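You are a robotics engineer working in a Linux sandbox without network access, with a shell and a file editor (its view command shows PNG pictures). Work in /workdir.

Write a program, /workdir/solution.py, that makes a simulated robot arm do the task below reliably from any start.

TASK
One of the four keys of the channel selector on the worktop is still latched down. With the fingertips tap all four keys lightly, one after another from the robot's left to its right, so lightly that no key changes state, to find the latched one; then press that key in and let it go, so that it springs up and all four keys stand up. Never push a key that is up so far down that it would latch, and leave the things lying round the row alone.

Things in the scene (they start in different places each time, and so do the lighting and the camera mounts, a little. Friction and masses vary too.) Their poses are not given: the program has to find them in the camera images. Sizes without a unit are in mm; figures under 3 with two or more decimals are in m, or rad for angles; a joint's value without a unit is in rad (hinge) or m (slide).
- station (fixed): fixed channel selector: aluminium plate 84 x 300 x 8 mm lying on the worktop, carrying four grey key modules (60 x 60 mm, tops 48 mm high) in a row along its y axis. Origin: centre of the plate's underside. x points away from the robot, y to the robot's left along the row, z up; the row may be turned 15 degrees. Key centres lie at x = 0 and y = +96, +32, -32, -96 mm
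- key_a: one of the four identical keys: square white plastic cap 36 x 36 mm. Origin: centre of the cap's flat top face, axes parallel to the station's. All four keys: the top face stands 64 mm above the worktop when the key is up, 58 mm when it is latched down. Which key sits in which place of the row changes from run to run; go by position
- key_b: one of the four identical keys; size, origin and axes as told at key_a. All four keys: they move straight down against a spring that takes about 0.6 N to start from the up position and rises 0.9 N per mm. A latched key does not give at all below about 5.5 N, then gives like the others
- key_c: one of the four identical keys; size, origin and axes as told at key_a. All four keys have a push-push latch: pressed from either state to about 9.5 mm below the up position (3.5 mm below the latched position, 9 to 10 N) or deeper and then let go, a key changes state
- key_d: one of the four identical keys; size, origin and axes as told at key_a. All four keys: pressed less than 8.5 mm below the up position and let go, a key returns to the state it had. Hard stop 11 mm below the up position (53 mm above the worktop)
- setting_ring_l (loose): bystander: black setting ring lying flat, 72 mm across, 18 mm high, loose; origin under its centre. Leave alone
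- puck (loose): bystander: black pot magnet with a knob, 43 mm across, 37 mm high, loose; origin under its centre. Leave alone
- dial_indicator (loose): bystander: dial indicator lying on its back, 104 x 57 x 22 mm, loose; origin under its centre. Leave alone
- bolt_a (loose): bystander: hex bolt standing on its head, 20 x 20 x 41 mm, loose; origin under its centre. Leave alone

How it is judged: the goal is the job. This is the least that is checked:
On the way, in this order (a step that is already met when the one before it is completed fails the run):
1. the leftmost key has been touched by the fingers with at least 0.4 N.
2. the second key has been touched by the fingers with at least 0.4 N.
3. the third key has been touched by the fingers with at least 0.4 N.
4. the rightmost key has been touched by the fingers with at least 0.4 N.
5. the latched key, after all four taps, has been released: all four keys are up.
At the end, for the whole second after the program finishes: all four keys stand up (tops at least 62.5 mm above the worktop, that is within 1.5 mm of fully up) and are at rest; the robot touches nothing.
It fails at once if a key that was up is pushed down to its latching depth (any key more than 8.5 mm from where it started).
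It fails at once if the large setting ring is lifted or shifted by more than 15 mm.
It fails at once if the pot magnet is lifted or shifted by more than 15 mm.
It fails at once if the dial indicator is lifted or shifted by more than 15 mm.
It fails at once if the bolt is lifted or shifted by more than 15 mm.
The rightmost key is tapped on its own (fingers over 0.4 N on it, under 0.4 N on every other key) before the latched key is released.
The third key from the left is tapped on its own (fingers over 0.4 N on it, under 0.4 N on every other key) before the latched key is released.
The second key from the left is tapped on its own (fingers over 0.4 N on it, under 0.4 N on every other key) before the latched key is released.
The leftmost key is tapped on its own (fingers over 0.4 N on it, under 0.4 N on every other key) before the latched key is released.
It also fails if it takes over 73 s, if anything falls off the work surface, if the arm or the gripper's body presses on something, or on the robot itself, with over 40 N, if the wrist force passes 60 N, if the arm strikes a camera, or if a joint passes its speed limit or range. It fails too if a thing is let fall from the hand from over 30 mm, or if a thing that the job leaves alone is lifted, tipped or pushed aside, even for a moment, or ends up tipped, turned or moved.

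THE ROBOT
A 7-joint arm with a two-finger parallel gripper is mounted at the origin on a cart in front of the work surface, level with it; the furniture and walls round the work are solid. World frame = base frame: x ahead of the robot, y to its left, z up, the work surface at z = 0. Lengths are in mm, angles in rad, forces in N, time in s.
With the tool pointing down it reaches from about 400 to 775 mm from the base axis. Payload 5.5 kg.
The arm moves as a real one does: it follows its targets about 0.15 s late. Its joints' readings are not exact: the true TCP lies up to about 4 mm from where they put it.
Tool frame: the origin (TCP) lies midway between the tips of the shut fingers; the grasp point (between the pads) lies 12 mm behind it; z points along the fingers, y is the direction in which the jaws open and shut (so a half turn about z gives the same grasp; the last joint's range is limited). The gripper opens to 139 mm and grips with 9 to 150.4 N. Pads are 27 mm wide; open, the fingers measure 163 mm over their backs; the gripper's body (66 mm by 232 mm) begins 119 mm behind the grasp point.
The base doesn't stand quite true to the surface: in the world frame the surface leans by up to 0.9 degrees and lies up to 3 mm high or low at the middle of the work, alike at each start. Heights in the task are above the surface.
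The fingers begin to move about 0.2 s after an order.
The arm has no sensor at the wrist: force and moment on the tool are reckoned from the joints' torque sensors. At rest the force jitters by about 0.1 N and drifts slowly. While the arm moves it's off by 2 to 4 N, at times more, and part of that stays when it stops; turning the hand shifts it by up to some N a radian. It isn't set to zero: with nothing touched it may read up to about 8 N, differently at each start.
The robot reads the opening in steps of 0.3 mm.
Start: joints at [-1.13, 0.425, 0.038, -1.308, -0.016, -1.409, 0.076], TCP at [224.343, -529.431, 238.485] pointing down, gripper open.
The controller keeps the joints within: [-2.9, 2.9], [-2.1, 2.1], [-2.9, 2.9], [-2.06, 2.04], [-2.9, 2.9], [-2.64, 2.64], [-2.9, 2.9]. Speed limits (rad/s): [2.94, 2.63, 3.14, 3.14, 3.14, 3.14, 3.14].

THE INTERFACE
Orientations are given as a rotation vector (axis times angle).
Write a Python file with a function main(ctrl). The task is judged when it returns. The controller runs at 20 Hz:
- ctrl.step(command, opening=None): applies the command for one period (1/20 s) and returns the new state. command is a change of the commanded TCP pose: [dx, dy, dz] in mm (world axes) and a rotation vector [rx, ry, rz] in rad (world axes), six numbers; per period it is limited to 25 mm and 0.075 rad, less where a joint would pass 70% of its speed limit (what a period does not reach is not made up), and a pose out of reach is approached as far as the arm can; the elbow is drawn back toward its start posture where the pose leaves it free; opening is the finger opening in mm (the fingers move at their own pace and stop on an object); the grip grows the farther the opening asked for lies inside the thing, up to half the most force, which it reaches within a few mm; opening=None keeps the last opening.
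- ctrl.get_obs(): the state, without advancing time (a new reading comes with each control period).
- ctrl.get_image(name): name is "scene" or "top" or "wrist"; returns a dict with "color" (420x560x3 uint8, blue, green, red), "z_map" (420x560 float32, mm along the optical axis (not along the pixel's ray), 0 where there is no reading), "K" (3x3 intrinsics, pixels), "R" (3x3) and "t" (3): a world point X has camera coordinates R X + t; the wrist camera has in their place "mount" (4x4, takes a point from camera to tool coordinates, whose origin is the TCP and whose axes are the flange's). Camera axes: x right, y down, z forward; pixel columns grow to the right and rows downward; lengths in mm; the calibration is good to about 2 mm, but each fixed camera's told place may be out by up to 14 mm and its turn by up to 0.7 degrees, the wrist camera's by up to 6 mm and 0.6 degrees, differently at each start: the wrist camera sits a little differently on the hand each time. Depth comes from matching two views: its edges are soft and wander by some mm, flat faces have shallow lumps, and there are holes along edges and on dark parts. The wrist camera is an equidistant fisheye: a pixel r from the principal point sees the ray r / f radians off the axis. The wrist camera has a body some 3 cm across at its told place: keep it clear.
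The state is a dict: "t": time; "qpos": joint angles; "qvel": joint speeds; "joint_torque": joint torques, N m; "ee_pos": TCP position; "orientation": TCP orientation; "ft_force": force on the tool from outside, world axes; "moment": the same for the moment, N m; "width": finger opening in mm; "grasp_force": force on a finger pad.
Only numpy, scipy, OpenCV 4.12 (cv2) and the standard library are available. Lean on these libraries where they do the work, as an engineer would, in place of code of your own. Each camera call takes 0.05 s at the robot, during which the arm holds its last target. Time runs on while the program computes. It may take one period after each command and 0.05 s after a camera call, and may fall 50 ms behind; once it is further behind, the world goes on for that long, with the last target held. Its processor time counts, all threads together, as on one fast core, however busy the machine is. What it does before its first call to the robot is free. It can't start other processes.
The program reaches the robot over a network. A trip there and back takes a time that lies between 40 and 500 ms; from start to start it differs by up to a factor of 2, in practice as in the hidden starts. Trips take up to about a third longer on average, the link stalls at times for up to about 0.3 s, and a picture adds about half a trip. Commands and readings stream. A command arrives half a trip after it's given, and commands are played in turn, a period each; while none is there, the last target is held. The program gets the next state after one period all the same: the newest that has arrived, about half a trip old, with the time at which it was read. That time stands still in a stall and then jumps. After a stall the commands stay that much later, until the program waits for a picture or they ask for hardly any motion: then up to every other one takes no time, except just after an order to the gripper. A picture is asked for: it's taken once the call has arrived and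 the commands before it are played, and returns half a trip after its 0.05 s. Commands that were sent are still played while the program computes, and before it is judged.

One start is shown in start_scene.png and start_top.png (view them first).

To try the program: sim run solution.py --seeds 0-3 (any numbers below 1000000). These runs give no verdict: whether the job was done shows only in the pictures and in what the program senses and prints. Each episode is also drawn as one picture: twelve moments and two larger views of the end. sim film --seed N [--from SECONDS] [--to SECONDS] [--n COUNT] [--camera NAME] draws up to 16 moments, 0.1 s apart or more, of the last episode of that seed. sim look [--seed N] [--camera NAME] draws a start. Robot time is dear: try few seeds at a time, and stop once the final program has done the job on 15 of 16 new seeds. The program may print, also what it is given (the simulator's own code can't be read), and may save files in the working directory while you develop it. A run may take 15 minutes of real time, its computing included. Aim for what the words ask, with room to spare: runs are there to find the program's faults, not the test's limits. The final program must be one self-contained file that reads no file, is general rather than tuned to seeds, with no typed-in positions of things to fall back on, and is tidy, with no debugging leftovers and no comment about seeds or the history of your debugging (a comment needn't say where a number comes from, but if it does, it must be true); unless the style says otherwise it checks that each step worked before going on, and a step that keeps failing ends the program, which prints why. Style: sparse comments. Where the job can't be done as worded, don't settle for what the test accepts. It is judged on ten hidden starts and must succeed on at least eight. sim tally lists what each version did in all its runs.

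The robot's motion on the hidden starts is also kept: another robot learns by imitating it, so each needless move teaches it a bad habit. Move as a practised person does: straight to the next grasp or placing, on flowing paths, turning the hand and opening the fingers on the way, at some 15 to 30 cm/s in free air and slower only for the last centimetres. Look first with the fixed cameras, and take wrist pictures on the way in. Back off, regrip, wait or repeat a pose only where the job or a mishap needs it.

View /workdir/start_scene.png

View /workdir/start_top.png

```bash
cd /workdir; ls -la; sim --help; sim run --help; sim look --help; sim film --help; python3 -V
```

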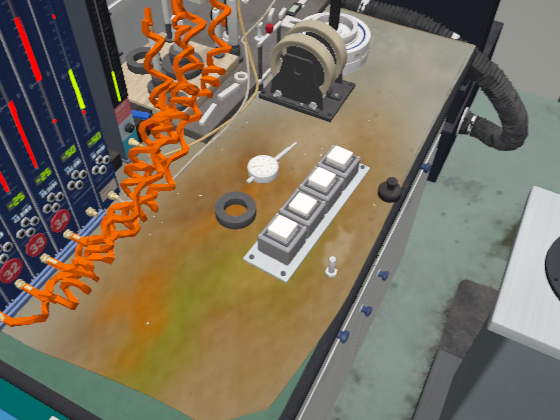

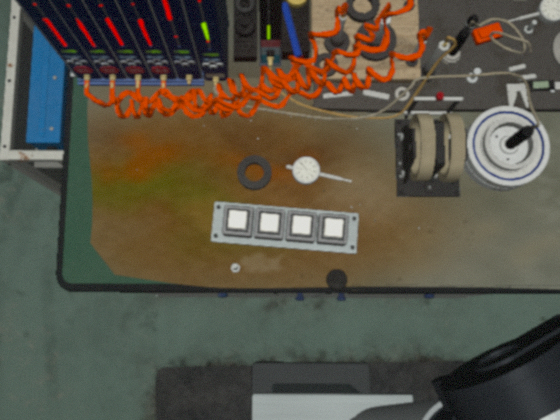

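```text
total 728
drwxr-xr-x  3 agent agent   4096 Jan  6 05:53 .
drwxr-xr-x 23 root  root    4096 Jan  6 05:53 ..
drwxr-xr-x  2 agent agent   4096 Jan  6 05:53 pics
-rw-r--r--  1 agent agent 338164 Jan  1  1970 start_scene.png
-rw-r--r--  1 agent agent 390941 Jan  1  1970 start_top.png
usage: sim [-h] {run,look,film,tally} ...

positional arguments:
  {run,look,film,tally}

options:
  -h, --help            show this help message and exit
usage: sim run [-h] [--seeds SEEDS] [--film] program

positional arguments:
  program

options:
  -h, --help     show this help message and exit
  --seeds SEEDS
  --film
usage: sim look [-h] [--seed SEED] [--camera CAMERA]

options:
  -h, --help       show this help message and exit
  --seed SEED
  --camera CAMERA
usage: sim film [-h] [--seed SEED] [--from START] [--to STOP] [--n N]
                [--camera CAMERA]

options:
  -h, --help       show this help message and exit
  --seed SEED
  --from START
  --to STOP
  --n N
  --camera CAMERA
Python 3.13.15
```

```bash
cd /workdir; mkdir -p dev; cat > dev/grab.py <<'E'
import numpy as np, pickle, time
def main(ctrl):
    o=ctrl.get_obs(); print(o)
    d={'obs':o}
    for n in ['top','scene','wrist']:
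        d[n]=ctrl.get_image(n); print(n,ctrl.get_obs()['t'],{k:v for k,v in d[n].items() if k not in('color','z_map')})
    for i in range(10):
        o=ctrl.step(np.zeros(6)); print(o['t'],o['ft_force'])
    pickle.dump(d,open('/workdir/dev/g_%d.pkl'%int(time.time()*1000%1e8),'wb'))
E
sim run dev/grab.py --seeds 0-2; ls dev pics; sim look --seed 0 --camera wrist
```

```text
seed 0: ran (2.93 s)
  peaks (forces smoothed over 0.04 s; joint_speed as a share of its limit): {'wrist_N': 0.04, 'joint_speed': 0.0}
  printed:
    {'t': 0.0, 'qpos': array([-1.13040519,  0.42478083,  0.03769333, -1.30897682, -0.01552876,
           -1.40882072,  0.07641674]), 'qvel': array([-1.76909573e-03, -5.92237316e-04, -1.16942648e-03,  9.37182250e-05,
            9.61101704e-04,  2.77222532e-03,  3.63942762e-04]), 'joint_torque': array([-1.68737915e+00, -7.45388747e+01, -4.57251097e+00,  2.67737692e+01,
           -2.70007436e+00,  8.94172578e-02,  6.56289610e-02]), 'ee_pos': array([ 224.3007452 , -529.06822626,  238.22598464]), 'orientation': array([-2.61878314e+00,  1.73444556e+00,  8.00472471e-04]), 'ft_force': array([ 1.79292855,  1.44345471, -2.29004209]), 'moment': array([ 0.22938635, -0.19718221,  0.05469734]), 'grasp_force': 0.0, 'width': 138.79500000000002}
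    top 0.2333 {'K': array([[663.38329238,   0.        , 268.95697704],
           [  0.        , 663.38329238, 204.63834727],
           [  0.        ,   0.        ,   1.        ]]), 'R': array([[-0.00311766, -0.9999773 ,  0.00597292],
           [-0.98494695,  0.00203839, -0.1728449 ],
           [ 0.1728288 , -0.00642189, -0.98493094]]), 't': array([ 161.17894507,  544.12197384, 1295.29015194])}
    scene 0.5917 {'K': array([[565.65069028,   0.        , 276.01640339],
           [  0.        , 565.65069028, 206.54391126],
           [  0.        ,   0.        ,   1.        ]]), 'R': array([[-0.90157907, -0.43198953, -0.02324268],
           [-0.31042382,  0.68341702, -0.66074066],
           [ 0.30131749, -0.58849487, -0.75025433]]), 't': array([506.96060291, 113.24779451, 892.89322418])}
    wrist 0.925 {'K': array([[326.39644235,   0.        , 278.39937279],
           [  0.        , 326.39644235, 199.10848355],
           [  0.        ,   0.        ,   1.        ]]), 'mount': array([[-1.03957300e-03, -9.80297643e-01, -1.97523291e-01,
             6.97873953e+01],
           [ 9.99999099e-01, -1.18675108e-03,  6.26747468e-04,
            -1.42518420e+01],
           [-8.48810045e-04, -1.97522462e-01,  9.80297994e-01,
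            -2.40999890e+02],
           [ 0.00000000e+00,  0.00000000e+00,  0.00000000e+00,
             1.00000000e+00]])}
    0.9833 [ 1.81566984  1.40322296 -2.26566164]
    1.0083 [ 1.83636942  1.37868295 -2.3932799 ]
    1.075 [ 1.71293364  1.36346927 -2.28787739]
    1.125 [ 1.77031226  1.35994914 -2.25994624]
    1.175 [ 1.83266615  1.2677468  -2.41037258]
    1.2083 [ 1.79071545  1.35175401 -2.30774378]
    1.275 [ 1.8784643   1.34423718 -2.23101701]
    1.3167 [ 1.84018327  1.36764337 -2.32880805]
    1.375 [ 1.91619946  1.32919078 -2.26263606]
    1.425 [ 1.83849239  1.49516763 -2.25760264]
seed 1: ran (3.04 s)
  peaks (forces smoothed over 0.04 s; joint_speed as a share of its limit): {'wrist_N': 0.04, 'joint_speed': 0.0}
  printed:
    {'t': 0.0, 'qpos': array([-1.13039452,  0.42479061,  0.03767844, -1.30898744, -0.01552574,
           -1.40879249,  0.07639564]), 'qvel': array([-1.52449721e-03,  2.89553347e-05,  2.02183621e-03,  1.54075104e-03,
            1.17106672e-03,  1.50256806e-03,  8.43155837e-04]), 'joint_torque': array([ 5.02634838e-01, -7.39521303e+01, -2.90369888e+00,  2.53094134e+01,
           -1.57786800e+00, -5.56901250e-01, -4.27434997e-02]), 'ee_pos': array([ 224.30237384, -529.07287725,  238.21692299]), 'orientation': array([-2.61880374e+00,  1.73442553e+00,  7.92147201e-04]), 'ft_force': array([-0.33830124, -2.80388109, -0.62904162]), 'moment': array([-0.01864612,  0.00733574, -0.04849602]), 'grasp_force': 0.0, 'width': 138.79500000000002}
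    top 0.25 {'K': array([[663.38329238,   0.        , 268.95697704],
           [  0.        , 663.38329238, 204.63834727],
           [  0.        ,   0.        ,   1.        ]]), 'R': array([[-0.01885669, -0.99981775,  0.00298234],
           [-0.98861305,  0.0181998 , -0.14937537],
           [ 0.14929387, -0.0057651 , -0.98877606]]), 't': array([ 162.29162727,  499.04420016, 1298.46017379])}
    scene 0.6583 {'K': array([[565.65069028,   0.        , 276.01640339],
           [  0.        , 565.65069028, 206.54391126],
           [  0.        ,   0.        ,   1.        ]]), 'R': array([[-0.86982793, -0.4931615 , -0.01382412],
           [-0.3619365 ,  0.6569164 , -0.66140972],
           [ 0.3352631 , -0.5703092 , -0.74989737]]), 't': array([560.81899284, 133.23228736, 874.46794454])}
    wrist 1.0 {'K': array([[326.39644235,   0.        , 278.39937279],
           [  0.        , 326.39644235, 199.10848355],
           [  0.        ,   0.        ,   1.        ]]), 'mount': array([[-1.03957300e-03, -9.80297643e-01, -1.97523291e-01,
             6.97874800e+01],
           [ 9.99999099e-01, -1.18675108e-03,  6.26747468e-04,
            -1.42513372e+01],
           [-8.48810045e-04, -1.97522462e-01,  9.80297994e-01,
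            -2.40997295e+02],
           [ 0.00000000e+00,  0.00000000e+00,  0.00000000e+00,
             1.00000000e+00]])}
    1.0583 [-0.31465533 -2.8403006  -0.61521491]
    1.0917 [-0.37324962 -2.71936198 -0.5188454 ]
    1.1667 [-0.43656325 -2.63832518 -0.61055752]
    1.2 [-0.43468349 -2.72108507 -0.62563379]
    1.25 [-0.31282016 -2.843829   -0.50606351]
    1.3167 [-0.3636361  -2.79103288 -0.58761132]
    1.3667 [-0.44962054 -2.79832316 -0.52404091]
    1.4167 [-0.33074577 -2.7296094  -0.61802131]
    1.4417 [-0.39336203 -2.75939682 -0.55765901]
    1.4833 [-0.28483812 -2.8415144  -0.59397326]
seed 2: ran (2.91 s)
  peaks (forces smoothed over 0.04 s; joint_speed as a share of its limit): {'wrist_N': 0.04, 'joint_speed': 0.0}
  printed:
    {'t': 0.0, 'qpos': array([-1.13038016,  0.42479098,  0.03768531, -1.30897781, -0.01553735,
           -1.40878393,  0.07640276]), 'qvel': array([ 0.00094628,  0.00069633,  0.00121826, -0.00112572,  0.00096458,
            0.00064909,  0.0003261 ]), 'joint_torque': array([-2.89330615e-01, -7.44778887e+01, -3.47433980e+00,  2.65495440e+01,
           -2.17888204e+00, -1.20482255e-01, -1.24521386e-02]), 'ee_pos': array([ 224.31319439, -529.07892358,  238.22068243]), 'orientation': array([-2.61883053e+00,  1.73441458e+00,  7.74181271e-04]), 'ft_force': array([-0.15195618,  0.10544695, -2.3452264 ]), 'moment': array([ 0.04807848, -0.1746392 , -0.01314749]), 'grasp_force': 0.0, 'width': 138.79500000000002}
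    top 0.225 {'K': array([[663.38329238,   0.        , 268.95697704],
           [  0.        , 663.38329238, 204.63834727],
           [  0.        ,   0.        ,   1.        ]]), 'R': array([[-3.02691855e-02, -9.99526445e-01, -5.53737261e-03],
           [-9.84540598e-01,  3.07706368e-02, -1.72432533e-01],
           [ 1.72521265e-01,  2.32375829e-04, -9.85005766e-01]]), 't': array([ 166.0837389 ,  526.9488304 , 1323.79612032])}
    scene 0.5417 {'K': array([[565.65069028,   0.        , 276.01640339],
           [  0.        , 565.65069028, 206.54391126],
           [  0.        ,   0.        ,   1.        ]]), 'R': array([[-0.87847664, -0.47769421, -0.00932963],
           [-0.35442317,  0.66462846, -0.65776381],
           [ 0.3204107 , -0.5745235 , -0.75316647]]), 't': array([518.35401642, 127.06291003, 887.78398832])}
    wrist 0.8917 {'K': array([[326.39644235,   0.        , 278.39937279],
           [  0.        , 326.39644235, 199.10848355],
           [  0.        ,   0.        ,   1.        ]]), 'mount': array([[-1.03957300e-03, -9.80297643e-01, -1.97523291e-01,
             6.97905884e+01],
           [ 9.99999099e-01, -1.18675108e-03,  6.26747468e-04,
            -1.42472806e+01],
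           [-8.48810045e-04, -1.97522462e-01,  9.80297994e-01,
            -2.40996131e+02],
           [ 0.00000000e+00,  0.00000000e+00,  0.00000000e+00,
             1.00000000e+00]])}
    0.9583 [-0.10374833  0.02892477 -2.265839  ]
    1.0 [-0.24154444  0.14926982 -2.27828304]
    1.0583 [-0.20908566  0.03454305 -2.34056919]
    1.1083 [-0.12633198  0.06625144 -2.35767313]
    1.1583 [-0.14391007  0.03764545 -2.23525096]
    1.2083 [-0.27049128  0.02831283 -2.29009058]
    1.2583 [-0.1794968   0.05812398 -2.23269207]
    1.3083 [-0.10540769  0.02930507 -2.25323098]
    1.3417 [-0.16608204  0.05362154 -2.28271835]
    1.4083 [-0.18728019  0.03942535 -2.18707257]
seed 0 drawn, picture: /workdir/pics/film_3_0.png
seed 1 drawn, picture: /workdir/pics/film_3_1.png
seed 2 drawn, picture: /workdir/pics/film_3_2.png
3 run
dev:
g_14836706.pkl
g_14836932.pkl
g_14837129.pkl
grab.py

pics:
film_3_0.png
film_3_1.png
film_3_2.png
picture: /workdir/pics/look_1.png
```

View /workdir/pics/film_3_0.png

View /workdir/pics/look_1.png

```bash
cd /workdir; cat > dev/v.py <<'E'
import pickle,glob,numpy as np,cv2
rows=[]
for f in sorted(glob.glob('dev/g_*.pkl')):
    d=pickle.load(open(f,'rb'));r=[]
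    for n in ['top','scene']:
        im=d[n];z=im['z_map'];K=im['K'];v,u=np.mgrid[:420,:560]
        P=np.dstack([(u-K[0,2])/K[0,0]*z,(v-K[1,2])/K[1,1]*z,z]);W=(P-im['t'])@im['R']
        h=cv2.applyColorMap(np.clip((W[...,2]+20)*2.2,0,255).astype('u1'),cv2.COLORMAP_TURBO);h[z==0]=0
        print(n,-im['R'].T@im['t'])
        r+=[cv2.resize(a[120:320,170:410],None,fx=2,fy=2,interpolation=0) for a in (im['color'],h)]
    rows.append(np.hstack(r))
cv2.imwrite('dev/v.png',np.vstack(rows))
E
python3 dev/v.py
```

View /workdir/dev/v.png

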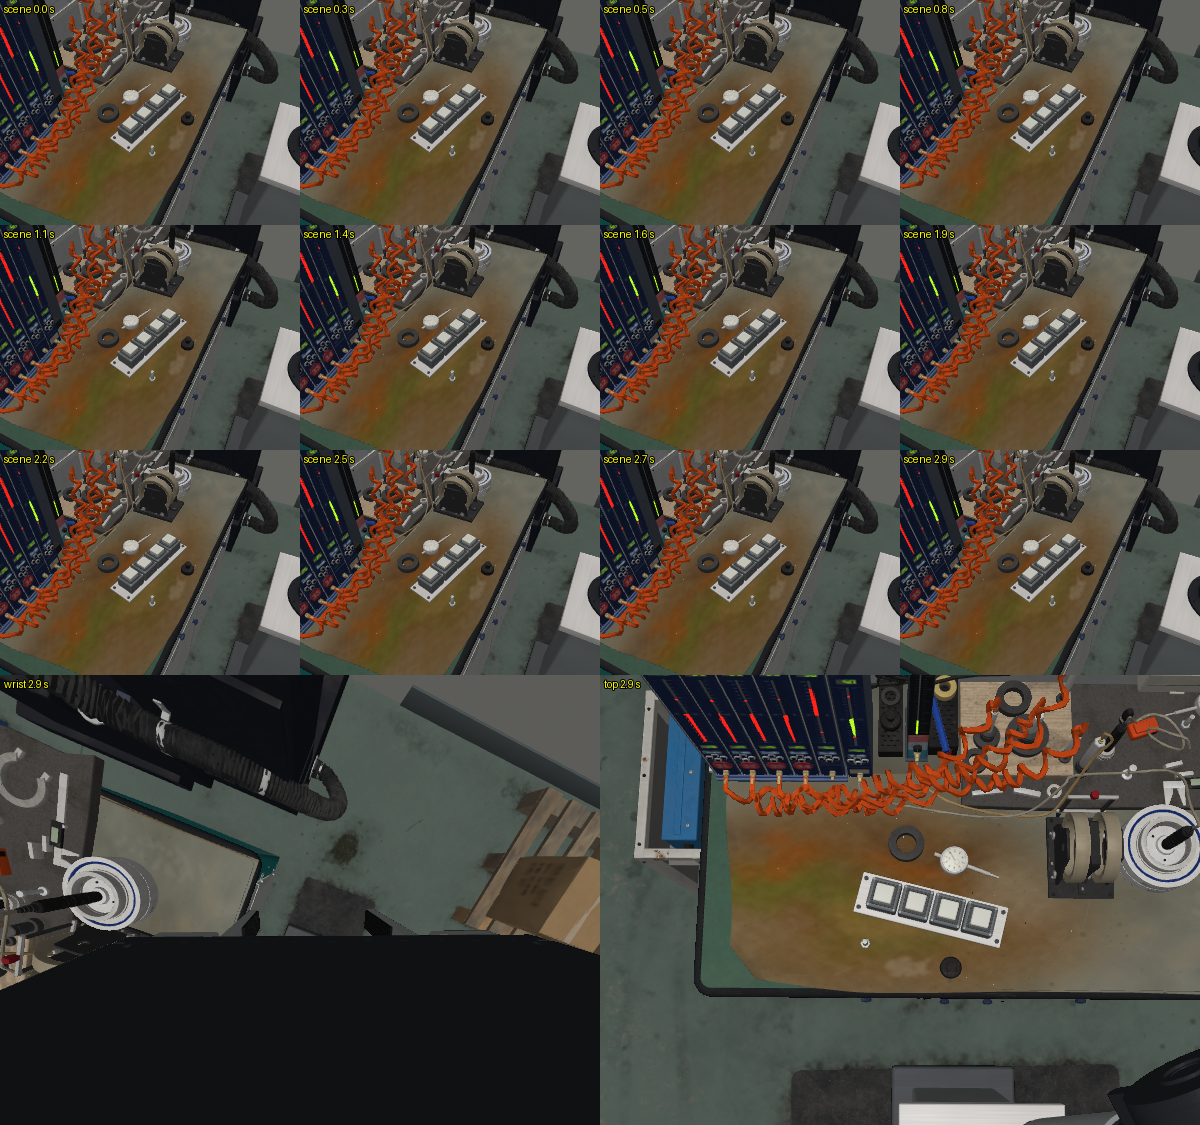

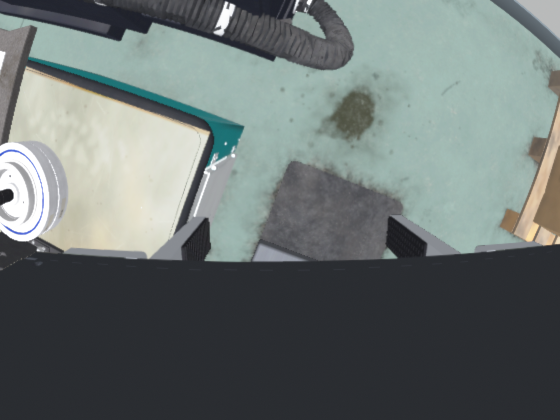

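```text
top [ 312.57033944  168.38435882 1368.85734943]
scene [223.17553648 667.06928836 756.50754795]
top [ 295.44675531  149.48291981 1395.72960054]
scene [215.94044321 673.21785441 757.06256337]
top [ 302.56974886  160.66529863 1357.94724412]
scene [242.86081476 687.76897466 751.635173  ]
```

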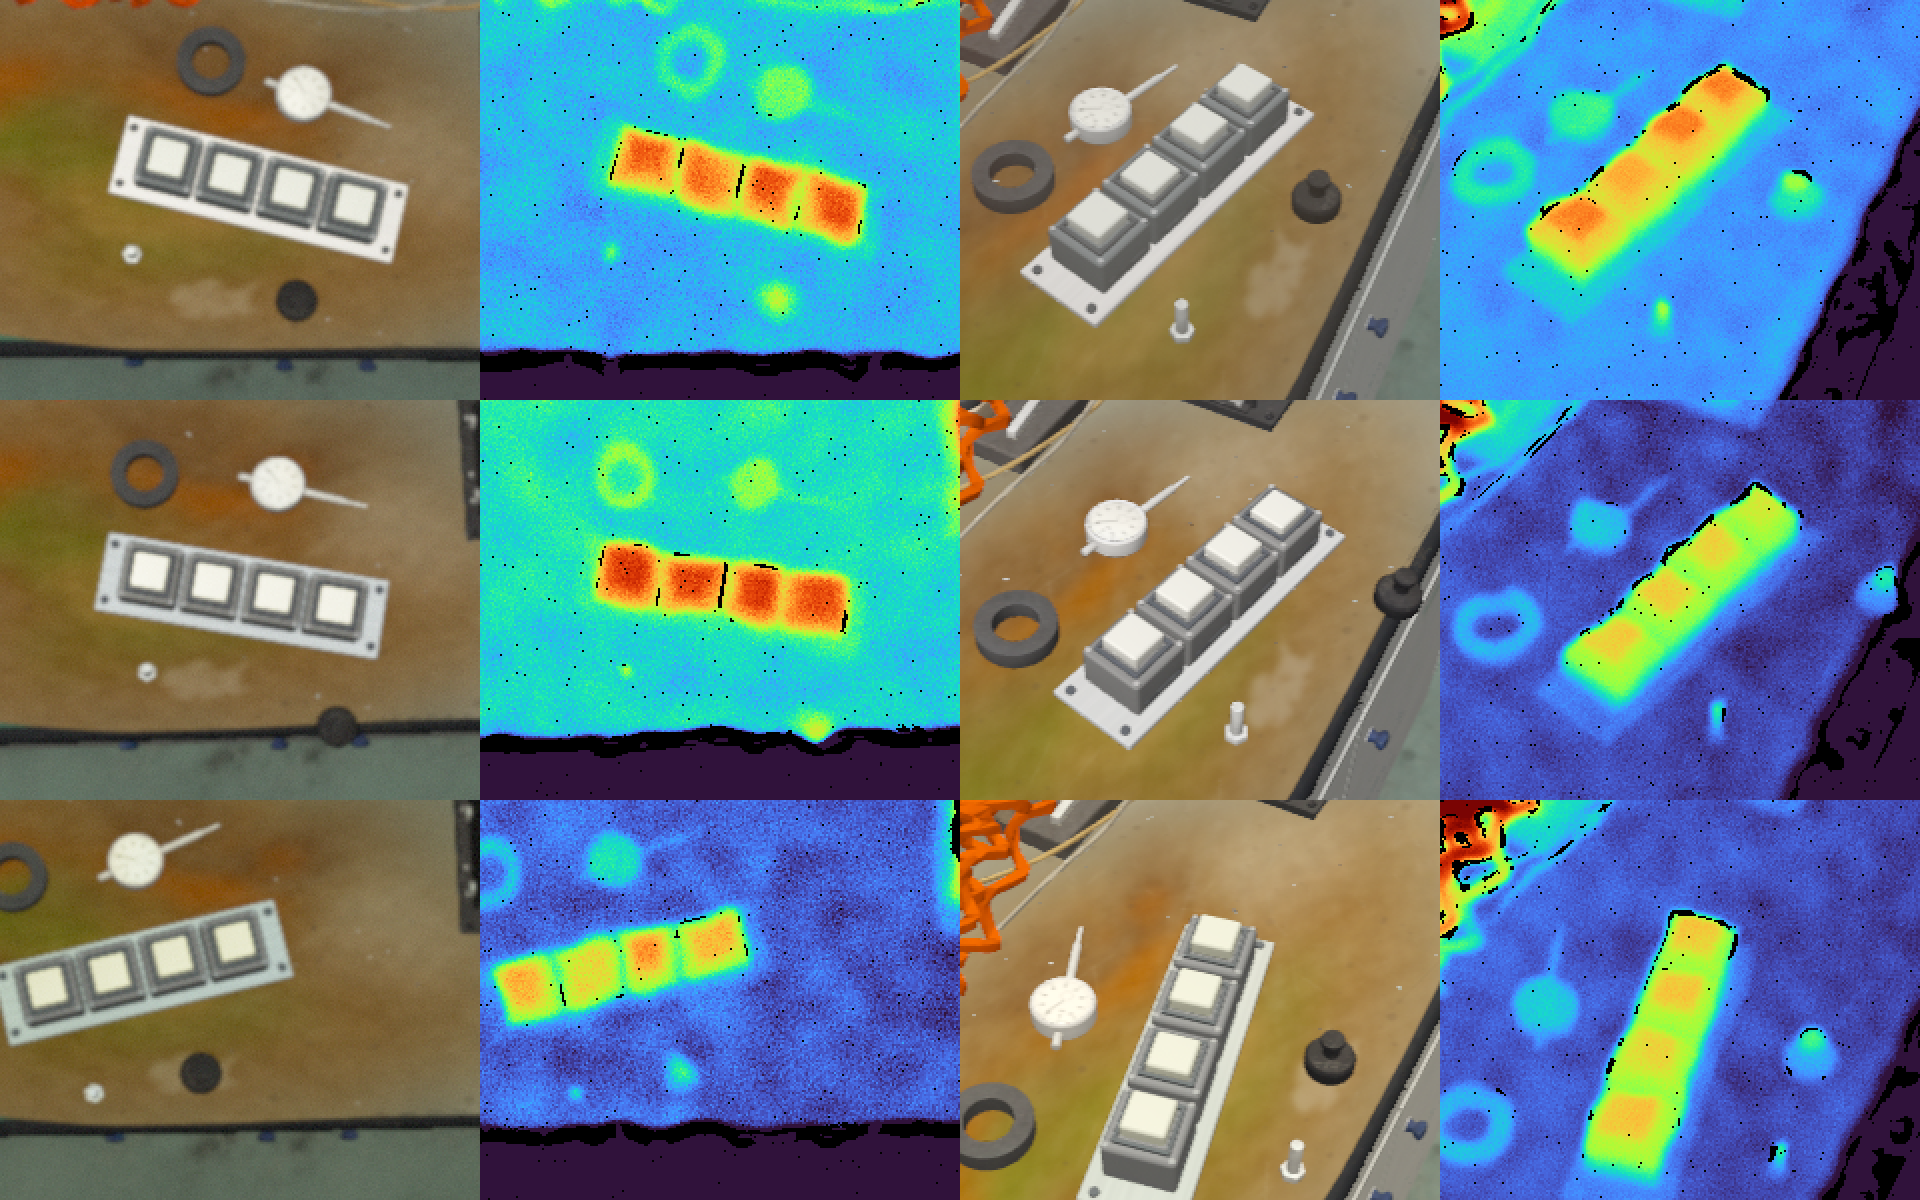

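```bash
cd /workdir; cat > dev/h.py <<'E'
import pickle,glob,numpy as np,cv2
d=pickle.load(open(sorted(glob.glob('dev/g_*.pkl'))[0],'rb'))
H=np.full((12,18),-999.)
for n in ['top','scene']:
    im=d[n];z=im['z_map'];K=im['K'];v,u=np.mgrid[:420,:560]
    P=np.dstack([(u-K[0,2])/K[0,0]*z,(v-K[1,2])/K[1,1]*z,z]);W=((P-im['t'])@im['R'])[z>0]
    for i in range(12):
        for j in range(18):
            m=(abs(W[:,0]-(900-50*i))<25)&(abs(W[:,1]-(300-50*j))<25)
            if m.sum()>5:H[i,j]=max(H[i,j],np.sort(W[m,2])[-4])
print('    ',*['%4d'%(300-50*j) for j in range(18)])
for i in range(12):print('%4d'%(900-50*i),*['%4d'%x for x in H[i]])
z=d['wrist']['z_map'];h=cv2.applyColorMap(np.clip(z/2,0,255).astype('u1'),cv2.COLORMAP_TURBO);h[z==0]=0
cv2.imwrite('dev/v.png',np.hstack([d['wrist']['color'],h]))
E
python3 dev/h.py
```

View /workdir/dev/v.png

```text
      300  250  200  150  100   50    0  -50 -100 -150 -200 -250 -300 -350 -400 -450 -500 -550
 900 -999 -999  197  162  134  144  210  210  208  224   86  116  123  110   93   64   33 -999
 850 -999 -999  341  360  352  235  219  220  227  224  184  162  126  116  132   57   37 -999
 800  407  425  411  328  346  189  190  201  200  198  199  174   86   77   82   55   42   30
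 750   63   74   93  115  130  146  149  149  144  182  133  108   93   66  120   49   31   32
 700   63   51   81   96   93   26   29   32   38  149  146  145   81   85  109   62   31   31
 650   16   18   25   31   32   37   26   16   16  161  160  162   90  182  149   71   27    9
 600   16   24   63   44   23   36   24   20   20  157  155  159  109  141   87   65   22    2
 550   16   43   76   74   78   77   68   33   19  133  133  129   69   69   64   18    2    1
 500   16   16   68   71   76   76   79   50   16   14   15   15   15   19   17   16    2    1
 450   13   37   36   14   19   51   61   36   18   15   16   16   17   18   18   16    4    1
 400   16   13   13   13   27   44   15   14   15   16   16   17   18   16   18   16    2    1
 350   11   13   13   12   15   17   12   13   13   11   11   11   15   12   14    9    4    2
```

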